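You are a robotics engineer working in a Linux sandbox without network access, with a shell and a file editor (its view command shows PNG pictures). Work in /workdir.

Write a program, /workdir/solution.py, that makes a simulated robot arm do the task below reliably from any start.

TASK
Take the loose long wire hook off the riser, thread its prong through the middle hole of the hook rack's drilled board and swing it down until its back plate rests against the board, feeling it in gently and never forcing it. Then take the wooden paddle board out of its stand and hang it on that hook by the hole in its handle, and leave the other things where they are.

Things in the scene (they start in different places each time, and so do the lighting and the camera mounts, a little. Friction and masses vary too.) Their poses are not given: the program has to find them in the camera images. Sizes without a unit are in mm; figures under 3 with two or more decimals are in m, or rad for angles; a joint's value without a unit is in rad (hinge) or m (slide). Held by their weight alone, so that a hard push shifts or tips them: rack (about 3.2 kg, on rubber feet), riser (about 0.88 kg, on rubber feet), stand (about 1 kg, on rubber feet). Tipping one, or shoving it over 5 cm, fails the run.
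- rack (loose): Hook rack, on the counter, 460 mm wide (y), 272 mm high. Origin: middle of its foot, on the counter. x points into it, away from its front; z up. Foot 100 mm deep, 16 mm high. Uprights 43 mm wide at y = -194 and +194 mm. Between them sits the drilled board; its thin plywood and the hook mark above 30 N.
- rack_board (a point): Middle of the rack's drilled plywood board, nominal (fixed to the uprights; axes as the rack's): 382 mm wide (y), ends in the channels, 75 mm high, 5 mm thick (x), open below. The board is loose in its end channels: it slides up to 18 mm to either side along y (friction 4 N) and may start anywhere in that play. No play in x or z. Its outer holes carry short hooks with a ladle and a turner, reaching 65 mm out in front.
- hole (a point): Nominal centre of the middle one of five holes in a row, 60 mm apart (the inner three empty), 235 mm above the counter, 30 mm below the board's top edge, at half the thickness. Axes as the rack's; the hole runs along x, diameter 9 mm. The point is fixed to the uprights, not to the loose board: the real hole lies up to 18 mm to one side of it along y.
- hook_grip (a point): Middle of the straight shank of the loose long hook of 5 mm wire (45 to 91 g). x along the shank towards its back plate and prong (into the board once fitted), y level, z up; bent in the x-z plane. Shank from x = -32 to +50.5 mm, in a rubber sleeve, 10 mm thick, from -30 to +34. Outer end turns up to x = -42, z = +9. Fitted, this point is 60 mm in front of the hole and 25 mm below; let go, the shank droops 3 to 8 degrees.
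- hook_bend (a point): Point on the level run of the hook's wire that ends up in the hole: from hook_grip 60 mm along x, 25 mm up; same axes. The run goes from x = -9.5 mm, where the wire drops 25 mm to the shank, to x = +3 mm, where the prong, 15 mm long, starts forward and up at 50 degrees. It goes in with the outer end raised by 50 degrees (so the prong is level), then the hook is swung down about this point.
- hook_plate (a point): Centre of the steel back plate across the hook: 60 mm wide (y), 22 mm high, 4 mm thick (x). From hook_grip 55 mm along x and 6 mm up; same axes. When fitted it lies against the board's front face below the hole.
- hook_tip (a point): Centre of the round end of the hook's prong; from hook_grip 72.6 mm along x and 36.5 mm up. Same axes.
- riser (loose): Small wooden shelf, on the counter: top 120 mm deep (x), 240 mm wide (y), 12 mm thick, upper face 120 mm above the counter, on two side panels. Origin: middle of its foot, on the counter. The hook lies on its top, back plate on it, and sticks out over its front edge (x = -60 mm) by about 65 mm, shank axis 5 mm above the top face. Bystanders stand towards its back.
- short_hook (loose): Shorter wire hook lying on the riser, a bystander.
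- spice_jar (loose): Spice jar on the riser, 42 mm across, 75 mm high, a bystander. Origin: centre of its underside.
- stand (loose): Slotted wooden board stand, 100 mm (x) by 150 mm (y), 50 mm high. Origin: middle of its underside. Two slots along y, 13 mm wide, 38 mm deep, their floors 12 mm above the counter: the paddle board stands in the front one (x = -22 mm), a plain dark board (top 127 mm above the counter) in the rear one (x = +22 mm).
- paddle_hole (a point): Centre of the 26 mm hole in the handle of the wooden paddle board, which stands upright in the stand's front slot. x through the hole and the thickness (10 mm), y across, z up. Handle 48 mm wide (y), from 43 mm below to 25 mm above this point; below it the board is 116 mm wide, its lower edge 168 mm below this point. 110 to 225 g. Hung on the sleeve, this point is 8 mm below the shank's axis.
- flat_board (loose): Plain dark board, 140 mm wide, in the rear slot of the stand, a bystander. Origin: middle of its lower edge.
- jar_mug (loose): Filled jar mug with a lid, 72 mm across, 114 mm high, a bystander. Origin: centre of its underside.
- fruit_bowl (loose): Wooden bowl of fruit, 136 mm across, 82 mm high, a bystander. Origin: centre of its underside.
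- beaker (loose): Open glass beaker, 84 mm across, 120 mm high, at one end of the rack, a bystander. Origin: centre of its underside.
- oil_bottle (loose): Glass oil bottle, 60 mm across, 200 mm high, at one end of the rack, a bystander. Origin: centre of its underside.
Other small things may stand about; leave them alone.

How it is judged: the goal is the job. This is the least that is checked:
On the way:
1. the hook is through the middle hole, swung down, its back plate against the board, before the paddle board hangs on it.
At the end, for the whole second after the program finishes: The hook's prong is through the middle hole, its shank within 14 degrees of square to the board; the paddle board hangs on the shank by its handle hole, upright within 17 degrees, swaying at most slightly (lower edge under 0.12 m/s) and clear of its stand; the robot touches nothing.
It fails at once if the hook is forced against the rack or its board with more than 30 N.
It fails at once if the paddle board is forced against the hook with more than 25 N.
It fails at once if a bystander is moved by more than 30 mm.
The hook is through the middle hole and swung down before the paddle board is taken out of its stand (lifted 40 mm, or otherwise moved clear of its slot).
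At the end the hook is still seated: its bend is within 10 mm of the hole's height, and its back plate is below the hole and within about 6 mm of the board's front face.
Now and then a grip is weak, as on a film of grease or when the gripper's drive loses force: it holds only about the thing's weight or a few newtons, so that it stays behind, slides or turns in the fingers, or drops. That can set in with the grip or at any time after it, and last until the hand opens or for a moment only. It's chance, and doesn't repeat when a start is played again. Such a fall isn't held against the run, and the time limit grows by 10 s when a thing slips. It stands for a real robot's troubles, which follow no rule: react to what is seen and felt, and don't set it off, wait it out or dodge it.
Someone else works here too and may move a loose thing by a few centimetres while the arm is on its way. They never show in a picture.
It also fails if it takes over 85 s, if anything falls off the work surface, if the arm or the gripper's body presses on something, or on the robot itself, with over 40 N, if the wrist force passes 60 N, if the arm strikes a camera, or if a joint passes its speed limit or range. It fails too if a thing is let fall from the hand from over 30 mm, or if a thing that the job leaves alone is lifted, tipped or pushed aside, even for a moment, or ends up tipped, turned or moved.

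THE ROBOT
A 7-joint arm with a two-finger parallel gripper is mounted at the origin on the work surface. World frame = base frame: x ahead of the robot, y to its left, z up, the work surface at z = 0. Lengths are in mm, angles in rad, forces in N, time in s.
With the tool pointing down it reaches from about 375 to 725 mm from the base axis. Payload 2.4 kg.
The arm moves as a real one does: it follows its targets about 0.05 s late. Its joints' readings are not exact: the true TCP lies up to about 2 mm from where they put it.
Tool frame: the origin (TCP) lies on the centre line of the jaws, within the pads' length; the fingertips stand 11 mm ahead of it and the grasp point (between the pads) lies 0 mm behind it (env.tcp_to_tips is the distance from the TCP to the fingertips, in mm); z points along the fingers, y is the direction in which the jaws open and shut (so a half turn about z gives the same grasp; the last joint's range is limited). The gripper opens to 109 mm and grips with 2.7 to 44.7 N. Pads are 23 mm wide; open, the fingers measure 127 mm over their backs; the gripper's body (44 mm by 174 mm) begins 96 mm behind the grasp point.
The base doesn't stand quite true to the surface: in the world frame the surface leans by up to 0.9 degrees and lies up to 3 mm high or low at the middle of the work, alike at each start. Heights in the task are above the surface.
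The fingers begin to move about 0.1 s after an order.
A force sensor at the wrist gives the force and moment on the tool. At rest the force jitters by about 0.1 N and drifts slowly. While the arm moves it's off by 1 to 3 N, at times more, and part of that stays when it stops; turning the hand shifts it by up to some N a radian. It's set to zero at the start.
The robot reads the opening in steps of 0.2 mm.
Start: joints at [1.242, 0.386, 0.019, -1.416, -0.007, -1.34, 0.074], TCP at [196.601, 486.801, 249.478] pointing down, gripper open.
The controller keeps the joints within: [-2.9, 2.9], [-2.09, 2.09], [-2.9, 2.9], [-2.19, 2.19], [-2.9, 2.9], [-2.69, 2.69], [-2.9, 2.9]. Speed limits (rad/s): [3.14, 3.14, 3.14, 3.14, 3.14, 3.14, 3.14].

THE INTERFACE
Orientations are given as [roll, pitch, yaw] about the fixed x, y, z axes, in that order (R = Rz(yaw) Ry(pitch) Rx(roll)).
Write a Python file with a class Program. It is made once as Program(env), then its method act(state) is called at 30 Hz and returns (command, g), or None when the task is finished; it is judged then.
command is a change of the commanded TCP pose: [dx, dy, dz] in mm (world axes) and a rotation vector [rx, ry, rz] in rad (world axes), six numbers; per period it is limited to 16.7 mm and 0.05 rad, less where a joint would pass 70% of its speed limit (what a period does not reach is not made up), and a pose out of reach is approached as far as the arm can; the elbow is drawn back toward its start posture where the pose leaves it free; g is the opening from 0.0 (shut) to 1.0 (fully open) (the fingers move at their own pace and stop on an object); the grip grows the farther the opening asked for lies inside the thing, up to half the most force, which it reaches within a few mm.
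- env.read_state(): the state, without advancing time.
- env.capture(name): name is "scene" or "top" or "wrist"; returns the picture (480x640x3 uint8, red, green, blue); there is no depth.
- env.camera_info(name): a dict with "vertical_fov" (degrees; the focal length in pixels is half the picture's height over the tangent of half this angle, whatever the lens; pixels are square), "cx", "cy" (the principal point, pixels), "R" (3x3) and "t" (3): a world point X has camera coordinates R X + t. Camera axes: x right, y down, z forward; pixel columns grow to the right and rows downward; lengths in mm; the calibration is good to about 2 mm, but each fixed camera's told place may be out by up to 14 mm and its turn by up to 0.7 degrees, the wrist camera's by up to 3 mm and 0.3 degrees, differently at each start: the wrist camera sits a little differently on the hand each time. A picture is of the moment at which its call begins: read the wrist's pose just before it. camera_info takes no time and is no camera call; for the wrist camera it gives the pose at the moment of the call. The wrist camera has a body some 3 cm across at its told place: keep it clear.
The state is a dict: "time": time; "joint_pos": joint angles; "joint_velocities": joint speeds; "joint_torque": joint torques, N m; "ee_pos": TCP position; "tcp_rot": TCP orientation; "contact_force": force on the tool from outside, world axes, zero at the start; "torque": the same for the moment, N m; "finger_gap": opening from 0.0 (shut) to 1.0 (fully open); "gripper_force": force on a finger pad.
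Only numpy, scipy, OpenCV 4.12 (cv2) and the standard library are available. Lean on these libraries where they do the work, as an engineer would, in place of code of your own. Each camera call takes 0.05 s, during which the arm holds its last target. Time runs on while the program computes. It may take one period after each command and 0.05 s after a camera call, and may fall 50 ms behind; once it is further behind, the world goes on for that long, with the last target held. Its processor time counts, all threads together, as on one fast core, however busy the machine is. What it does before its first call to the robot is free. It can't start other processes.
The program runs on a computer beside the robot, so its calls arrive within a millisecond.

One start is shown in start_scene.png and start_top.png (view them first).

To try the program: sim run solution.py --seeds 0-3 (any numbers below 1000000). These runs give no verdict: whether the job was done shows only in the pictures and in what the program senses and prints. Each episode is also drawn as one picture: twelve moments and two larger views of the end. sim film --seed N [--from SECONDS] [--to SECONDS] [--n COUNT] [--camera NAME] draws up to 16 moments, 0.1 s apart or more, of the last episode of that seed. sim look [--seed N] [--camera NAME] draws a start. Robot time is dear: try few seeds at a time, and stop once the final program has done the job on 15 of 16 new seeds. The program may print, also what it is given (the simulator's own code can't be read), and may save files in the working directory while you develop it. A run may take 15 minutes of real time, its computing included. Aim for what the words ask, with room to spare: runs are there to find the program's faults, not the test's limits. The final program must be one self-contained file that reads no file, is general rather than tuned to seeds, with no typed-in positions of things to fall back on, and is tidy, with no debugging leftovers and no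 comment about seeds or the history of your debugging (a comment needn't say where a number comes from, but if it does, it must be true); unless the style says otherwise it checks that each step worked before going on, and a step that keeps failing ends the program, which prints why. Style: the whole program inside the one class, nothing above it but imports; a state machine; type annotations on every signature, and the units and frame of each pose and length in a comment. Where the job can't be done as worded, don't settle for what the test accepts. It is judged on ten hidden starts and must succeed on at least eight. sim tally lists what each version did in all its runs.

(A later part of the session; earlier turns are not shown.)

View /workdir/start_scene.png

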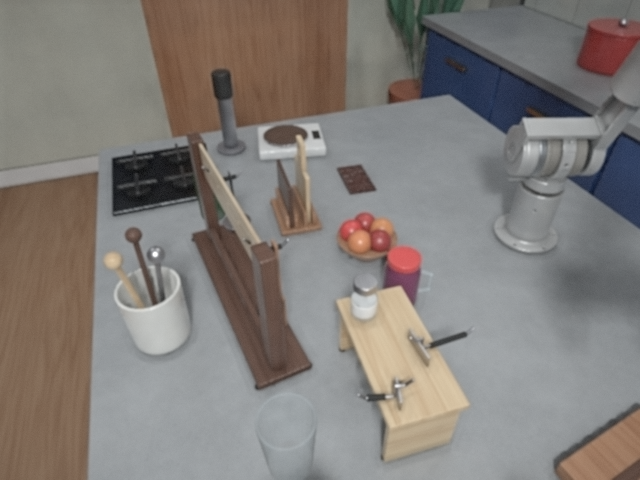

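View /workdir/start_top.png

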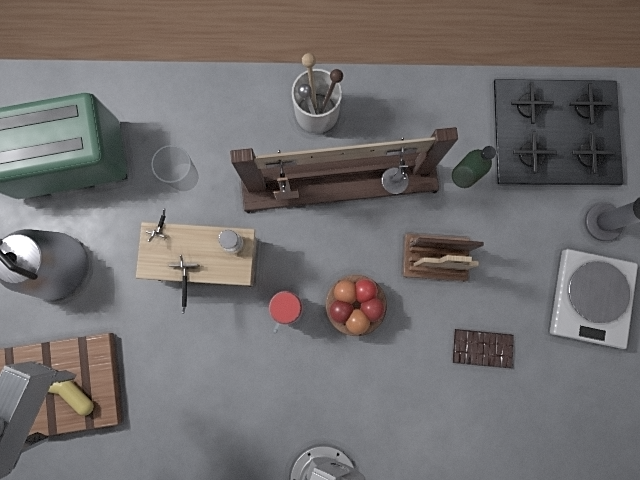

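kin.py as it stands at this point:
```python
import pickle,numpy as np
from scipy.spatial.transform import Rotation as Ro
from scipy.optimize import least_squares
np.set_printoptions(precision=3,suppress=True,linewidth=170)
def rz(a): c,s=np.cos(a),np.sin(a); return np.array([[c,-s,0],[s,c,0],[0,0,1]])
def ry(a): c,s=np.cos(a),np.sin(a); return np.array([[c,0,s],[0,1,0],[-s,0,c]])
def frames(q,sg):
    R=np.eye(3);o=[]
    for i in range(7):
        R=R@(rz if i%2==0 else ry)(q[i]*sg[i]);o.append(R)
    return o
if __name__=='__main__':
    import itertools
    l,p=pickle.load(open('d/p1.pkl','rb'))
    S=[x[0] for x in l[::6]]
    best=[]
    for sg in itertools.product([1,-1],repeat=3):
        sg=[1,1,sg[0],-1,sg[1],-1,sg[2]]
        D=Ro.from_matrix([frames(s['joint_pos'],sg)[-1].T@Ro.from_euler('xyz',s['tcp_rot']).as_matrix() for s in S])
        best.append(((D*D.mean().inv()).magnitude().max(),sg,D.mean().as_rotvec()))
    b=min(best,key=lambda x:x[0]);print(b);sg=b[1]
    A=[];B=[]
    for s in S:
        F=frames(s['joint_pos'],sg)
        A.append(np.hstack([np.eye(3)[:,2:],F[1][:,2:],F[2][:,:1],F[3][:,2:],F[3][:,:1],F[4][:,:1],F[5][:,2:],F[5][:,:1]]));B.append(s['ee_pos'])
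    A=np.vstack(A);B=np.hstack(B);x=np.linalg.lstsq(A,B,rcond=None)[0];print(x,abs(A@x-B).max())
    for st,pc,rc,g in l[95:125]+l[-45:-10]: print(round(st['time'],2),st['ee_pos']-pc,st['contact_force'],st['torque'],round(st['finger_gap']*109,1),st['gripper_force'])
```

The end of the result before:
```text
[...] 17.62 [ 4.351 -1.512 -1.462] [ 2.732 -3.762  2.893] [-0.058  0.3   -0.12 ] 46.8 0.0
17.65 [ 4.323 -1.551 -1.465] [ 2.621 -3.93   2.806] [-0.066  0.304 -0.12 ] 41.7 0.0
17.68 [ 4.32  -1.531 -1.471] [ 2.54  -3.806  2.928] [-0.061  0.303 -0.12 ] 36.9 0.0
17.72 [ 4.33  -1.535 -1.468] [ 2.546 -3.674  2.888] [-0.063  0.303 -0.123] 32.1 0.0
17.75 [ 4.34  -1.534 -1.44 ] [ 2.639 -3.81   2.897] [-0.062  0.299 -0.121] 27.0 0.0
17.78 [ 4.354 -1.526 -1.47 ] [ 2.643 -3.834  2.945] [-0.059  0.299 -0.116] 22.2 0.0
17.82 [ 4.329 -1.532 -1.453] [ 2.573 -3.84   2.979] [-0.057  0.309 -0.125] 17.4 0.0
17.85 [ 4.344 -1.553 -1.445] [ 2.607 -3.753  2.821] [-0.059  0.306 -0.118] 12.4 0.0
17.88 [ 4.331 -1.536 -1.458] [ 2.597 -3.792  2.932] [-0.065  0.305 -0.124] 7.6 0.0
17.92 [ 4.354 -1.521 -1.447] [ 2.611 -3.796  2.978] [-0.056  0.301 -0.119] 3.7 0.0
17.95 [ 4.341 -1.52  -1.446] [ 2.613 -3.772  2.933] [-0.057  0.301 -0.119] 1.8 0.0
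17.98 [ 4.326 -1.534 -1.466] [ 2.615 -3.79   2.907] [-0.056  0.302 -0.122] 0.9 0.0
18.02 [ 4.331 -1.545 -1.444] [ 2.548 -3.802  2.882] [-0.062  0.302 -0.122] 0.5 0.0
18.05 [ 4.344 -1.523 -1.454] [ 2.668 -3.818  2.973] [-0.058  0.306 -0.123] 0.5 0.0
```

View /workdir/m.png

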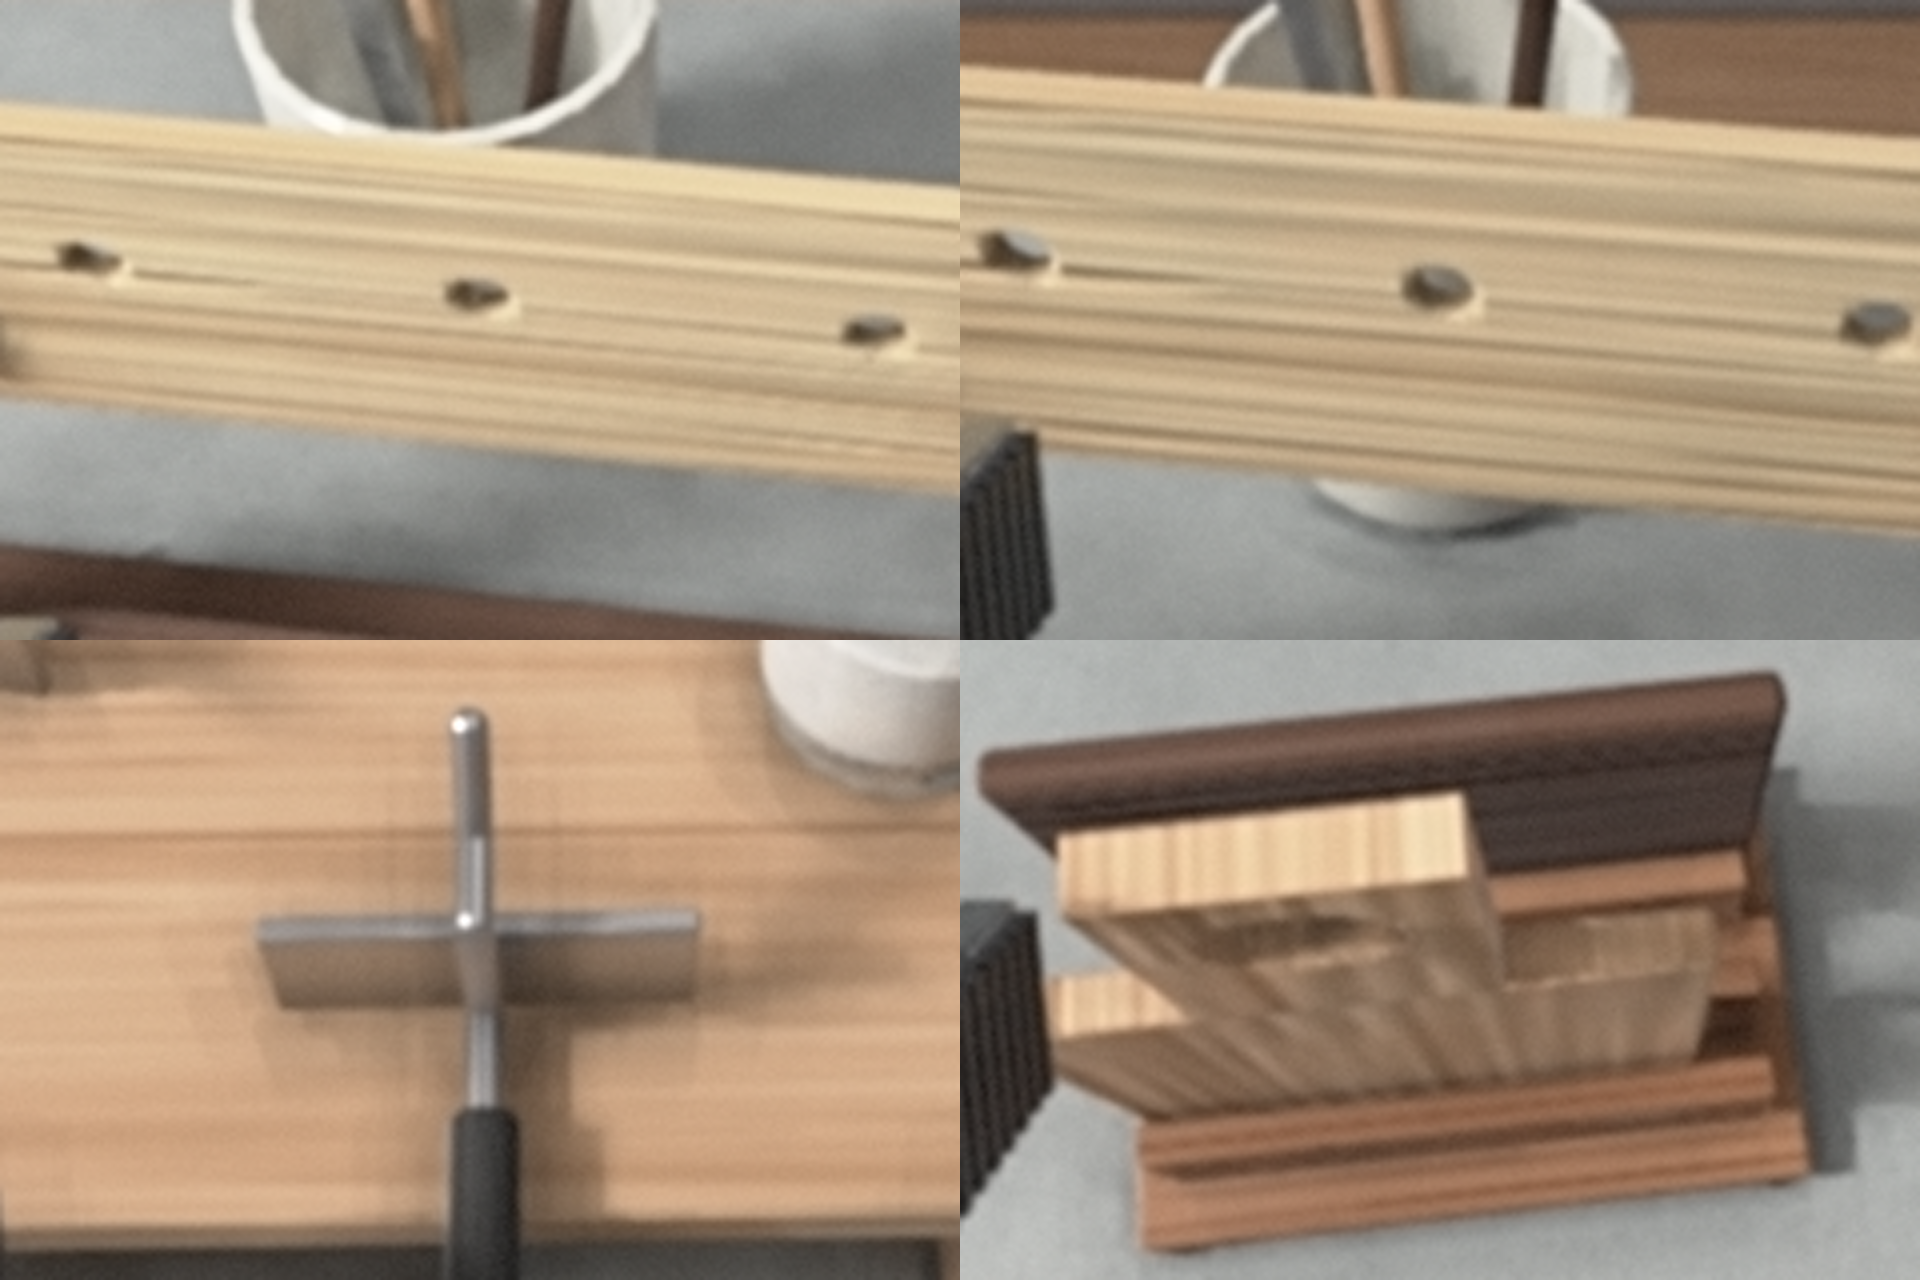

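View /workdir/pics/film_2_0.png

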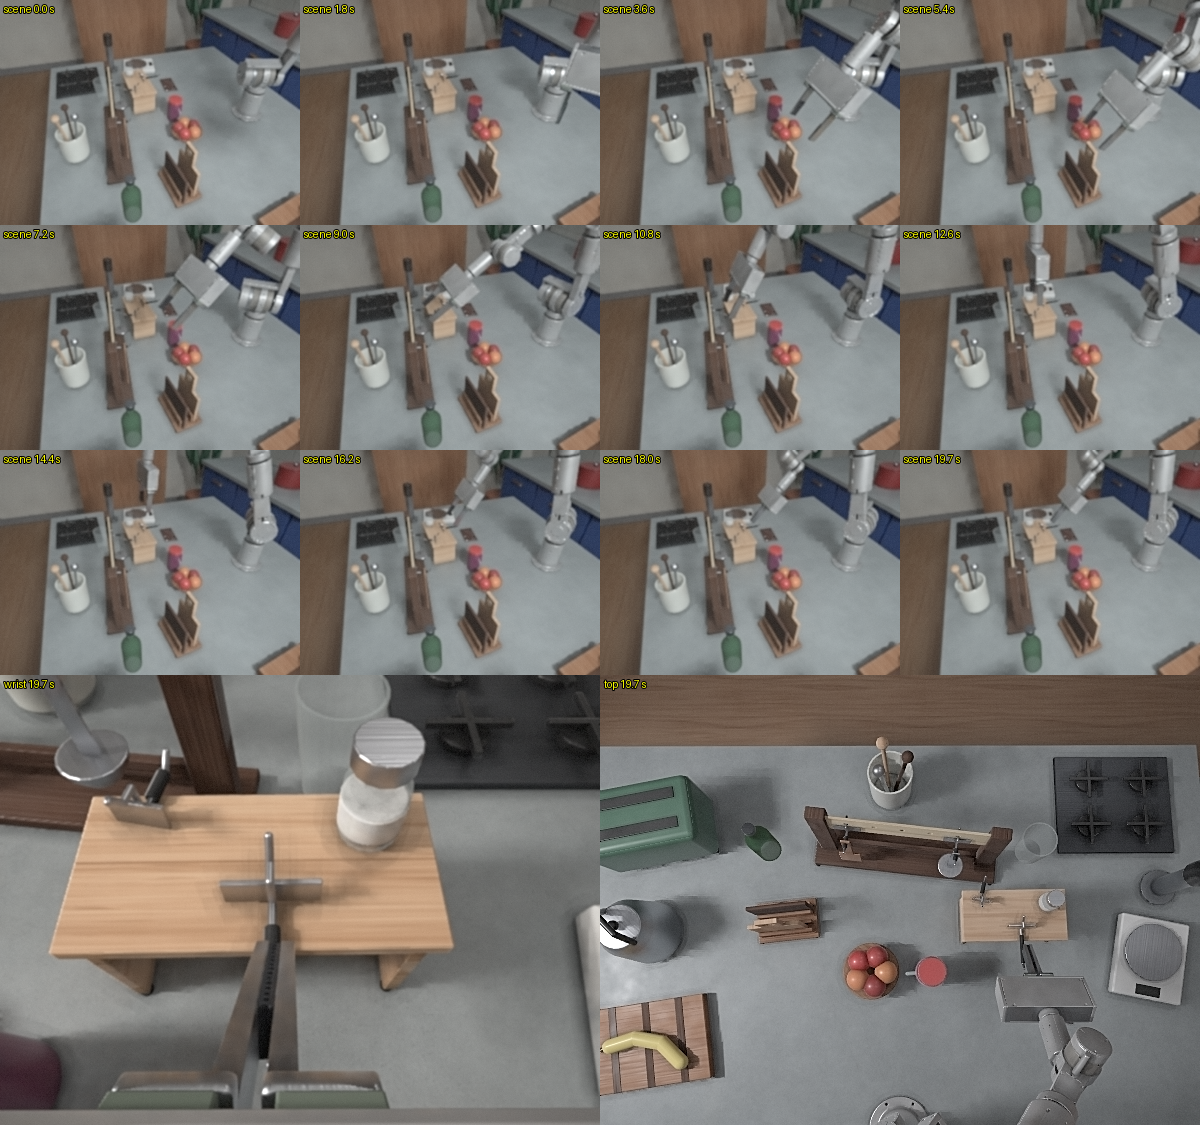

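```bash
cd /workdir; cat > k2.py <<'E'
from kin import *
l,p=pickle.load(open('d/p1.pkl','rb'))
S=[x[0] for x in l[::3]];sg=[1,1,1,-1,1,-1,1]
A=[];B=[]
for s in S:
    F=frames(s['joint_pos'],sg)
    A.append(np.hstack([np.eye(3)]+[F[i][:,[0,1] if i%2==0 else [0,2]] for i in range(7)]));B.append(s['ee_pos'])
A=np.vstack(A);B=np.hstack(B);x=np.linalg.lstsq(A,B,rcond=None)[0];print(x[:3],x[3:].reshape(-1,2),abs(A@x-B).max())
import cv2
t=np.array([x[0]['time'] for x in l]);e=np.array([x[0]['ee_pos']-x[1] for x in l]);f=np.array([x[0]['contact_force'] for x in l]);v=np.gradient(np.array([x[1] for x in l]),axis=0)
im=np.full((900,1900,3),255,np.uint8)
for k,(d,sc) in enumerate([(e,6),(f,20),(v,8)]):
  cv2.line(im,(0,150+300*k),(1900,150+300*k),(0,0,0))
  for j,c in enumerate([(0,0,255),(0,160,0),(255,0,0)]): cv2.polylines(im,[np.int32(np.c_[t*100,150+300*k-d[:,j]*sc])],False,c)
cv2.imwrite('m.png',im)
E
python3 k2.py
```

View /workdir/m.png

```text
[  0.    -0.   225.71] [[ -0.    63.68]
 [  0.   467.65]
 [ -0.   -63.23]
 [ -0.   356.  ]
 [  0.   -36.06]
 [ -0.   327.52]
 [ -0.     0.  ]] 1.0800249583553523e-12
```

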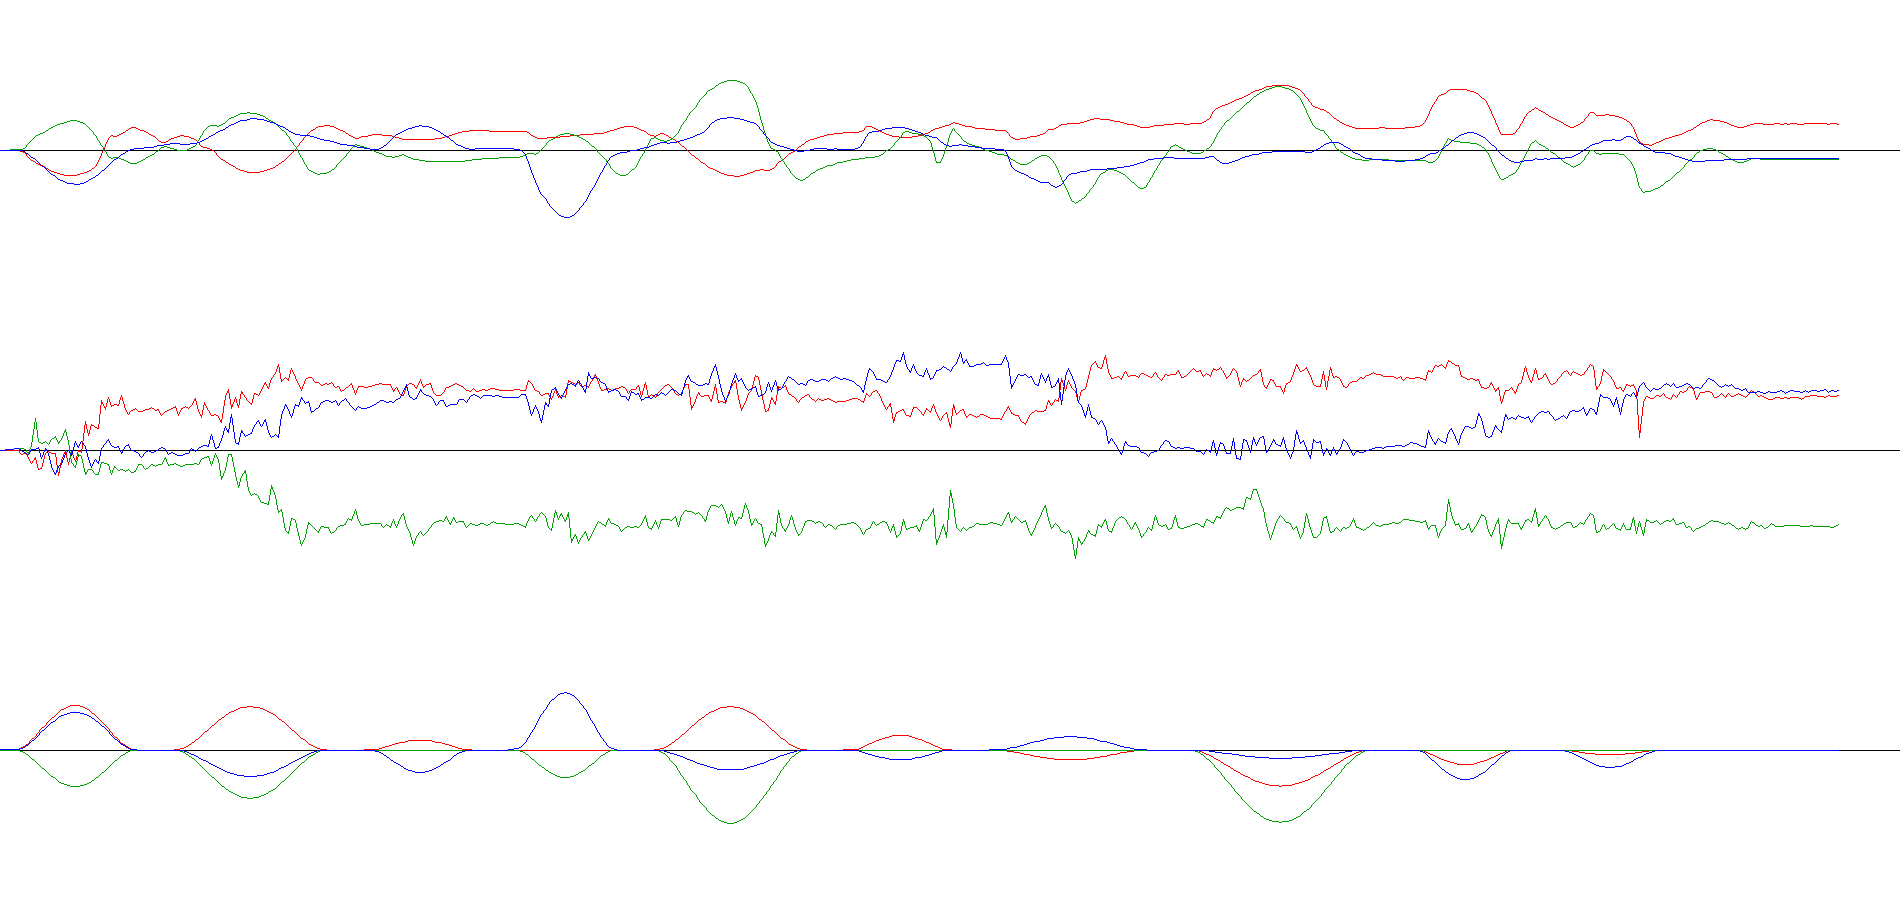

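```bash
cd /workdir; cat > k3.py <<'E'
from kin import *
import cv2
l,p=pickle.load(open('d/p1.pkl','rb'))
for n,im,ci,st in p[2:]:
    T=Ro.from_euler('xyz',st['tcp_rot']).as_matrix();print(T.T@(-ci['R'].T@ci['t']-st['ee_pos']),Ro.from_matrix(T.T@ci['R'].T).as_rotvec())
def edge(im,u0,v0,u1,v1,w=5):
    g=cv2.GaussianBlur(im.astype(np.float32),(0,0),1);d=np.linalg.norm(np.gradient(g,axis=0),axis=2);P=[]
    for u in range(u0,u1,3):
        v=int(v0+(v1-v0)*(u-u0)/(u1-u0));s=d[v-w:v+w+1,u];k=s[1:-1].argmax()+1
        P.append((u,v-w+k+.5*(s[k-1]-s[k+1])/(s[k-1]-2*s[k]+s[k+1])))
    P=np.array(P);x=(P[:,0]-320)/320
    r=least_squares(lambda c:np.polyval(c,x)-P[:,1],np.polyfit(x,P[:,1],2),loss='cauchy',f_scale=.3);print(r.x,np.median(abs(r.fun)))
edge(p[3][1],5,467,635,465);edge(p[5][1],5,467,635,465);edge(p[6][1],5,186,635,233);edge(p[5][1],5,52,635,55);edge(p[0][1],20,75,635,75)
n,im,ci,st=p[3];T=Ro.from_euler('xyz',st['tcp_rot']).as_matrix()
f=240/np.tan(np.radians(ci['vertical_fov']/2))
o=cv2.resize(im[...,::-1],None,fx=4,fy=4,interpolation=cv2.INTER_CUBIC)
for s in (1,-1):
    X=np.array([[11.5,s*54.5,11],[-11.5,s*54.5,11],[-11.5,s*54.5,-35],[11.5,s*54.5,-35]])@T.T+st['ee_pos'];c=X@ci['R'].T+ci['t'];uv=c[:,:2]/c[:,2:]*f+[ci['cx'],ci['cy']]
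    cv2.polylines(o,[np.int32((uv+.5)*4)],True,(0,255,0))
cv2.imwrite('m.png',o[1080:1760,300:2100])
E
python3 k3.py
```

View /workdir/m.png

```text
[  78.842   13.513 -167.178] [-0.211 -0.212  1.56 ]
[  78.841   13.522 -167.184] [-0.211 -0.212  1.56 ]
[  78.843   13.519 -167.181] [-0.211 -0.212  1.561]
[  78.835   13.546 -167.196] [-0.211 -0.212  1.56 ]
[  78.817   13.497 -167.17 ] [-0.211 -0.212  1.56 ]
[  78.846   13.538 -167.21 ] [-0.211 -0.212  1.561]
[  78.824   13.542 -167.207] [-0.211 -0.212  1.561]
[  78.842   13.515 -167.191] [-0.211 -0.212  1.56 ]
[  78.858   13.503 -167.199] [-0.211 -0.212  1.56 ]
[  78.853   13.501 -167.191] [-0.211 -0.212  1.56 ]
[  0.607  -1.703 464.903] 0.15403392630608437
[  0.922  -1.469 464.738] 0.18522932219320865
[ -0.086  24.446 208.96 ] 0.088205818631792
[ 0.043  0.699 53.432] 0.11611810990060789
[ 0.125 -0.846 74.38 ] 0.05798902222424829
```

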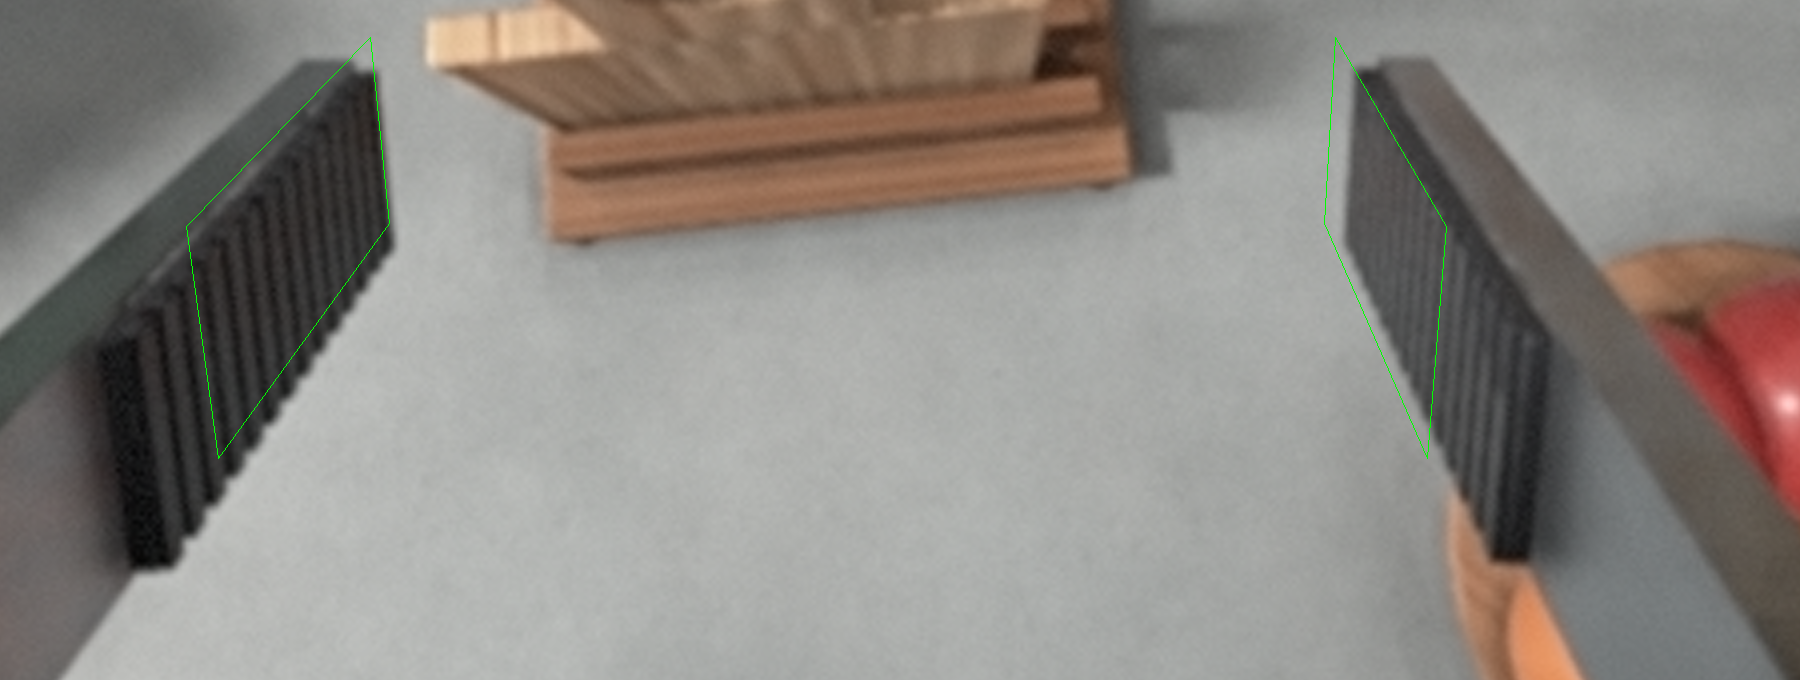

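```bash
cd /workdir; cat > p2.py <<'E'
import numpy as np, pickle, time
class Program:
    def __init__(s,env):
        P=[]
        for n in ('top','scene','wrist'):
            st=env.read_state(); ci=env.camera_info(n); P.append((n,env.capture(n),ci,st))
        pickle.dump(P,open(f'd/s_{int(abs(P[0][2]["t"][0])*1e4)}.pkl','wb'))
    def act(s,st): return None
E
sim run p2.py --seeds 1-10 | grep -c ran; cat > k4.py <<'E'
from kin import *
import cv2,glob,os
I=[];W=[]
for f in sorted(glob.glob('d/s_*'),key=os.path.getmtime):
    p=pickle.load(open(f,'rb'));n,im,ci,st=p[2]
    T=Ro.from_euler('xyz',st['tcp_rot']).as_matrix();print(T.T@(-ci['R'].T@ci['t']-st['ee_pos']),Ro.from_matrix(T.T@ci['R'].T).as_rotvec(),ci['vertical_fov'],st['ee_pos'],-p[0][2]['R'].T@p[0][2]['t'])
    I.append(p[0][1][90:380,:,::-1]);W.append(im[240:,:,::-1])
J=[np.vstack(x) for x in zip(I,W)];J+=[J[0]*0]*2
cv2.imwrite('m.png',np.vstack([np.hstack(J[i:i+3]) for i in range(0,12,3)]))
E
python3 k4.py
```

View /workdir/m.png

```text
10
[  78.86    13.499 -167.191] [-0.211 -0.212  1.56 ] 59.49420412503539 [193.527 488.124 249.273] [ 389.628   14.863 1314.859]
[  78.83    13.517 -167.161] [-0.211 -0.212  1.56 ] 59.49420412503539 [193.538 488.184 249.285] [ 377.536   31.164 1315.712]
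[  78.833   13.493 -167.2  ] [-0.211 -0.212  1.56 ] 59.49420412503539 [193.541 488.154 249.259] [ 361.673    3.75  1301.526]
[  78.842   13.533 -167.169] [-0.211 -0.212  1.56 ] 59.49420412503539 [193.509 488.174 249.283] [ 358.977   18.014 1301.635]
[  78.847   13.517 -167.179] [-0.211 -0.212  1.56 ] 59.49420412503539 [193.514 488.159 249.277] [ 373.002   27.232 1291.422]
[  78.829   13.549 -167.228] [-0.211 -0.212  1.56 ] 59.49420412503539 [193.482 488.171 249.235] [ 353.649    4.339 1287.785]
[  78.839   13.502 -167.208] [-0.211 -0.212  1.56 ] 59.49420412503539 [193.53  488.154 249.252] [ 396.696    3.243 1299.395]
[  78.843   13.506 -167.184] [-0.211 -0.212  1.56 ] 59.49420412503539 [193.542 488.153 249.269] [ 394.927   20.054 1303.92 ]
[  78.843   13.522 -167.178] [-0.211 -0.212  1.56 ] 59.49420412503539 [193.519 488.164 249.275] [ 378.632   19.185 1310.108]
[  78.841   13.497 -167.178] [-0.211 -0.212  1.56 ] 59.49420412503539 [193.541 488.155 249.279] [ 400.64     0.931 1313.234]
```

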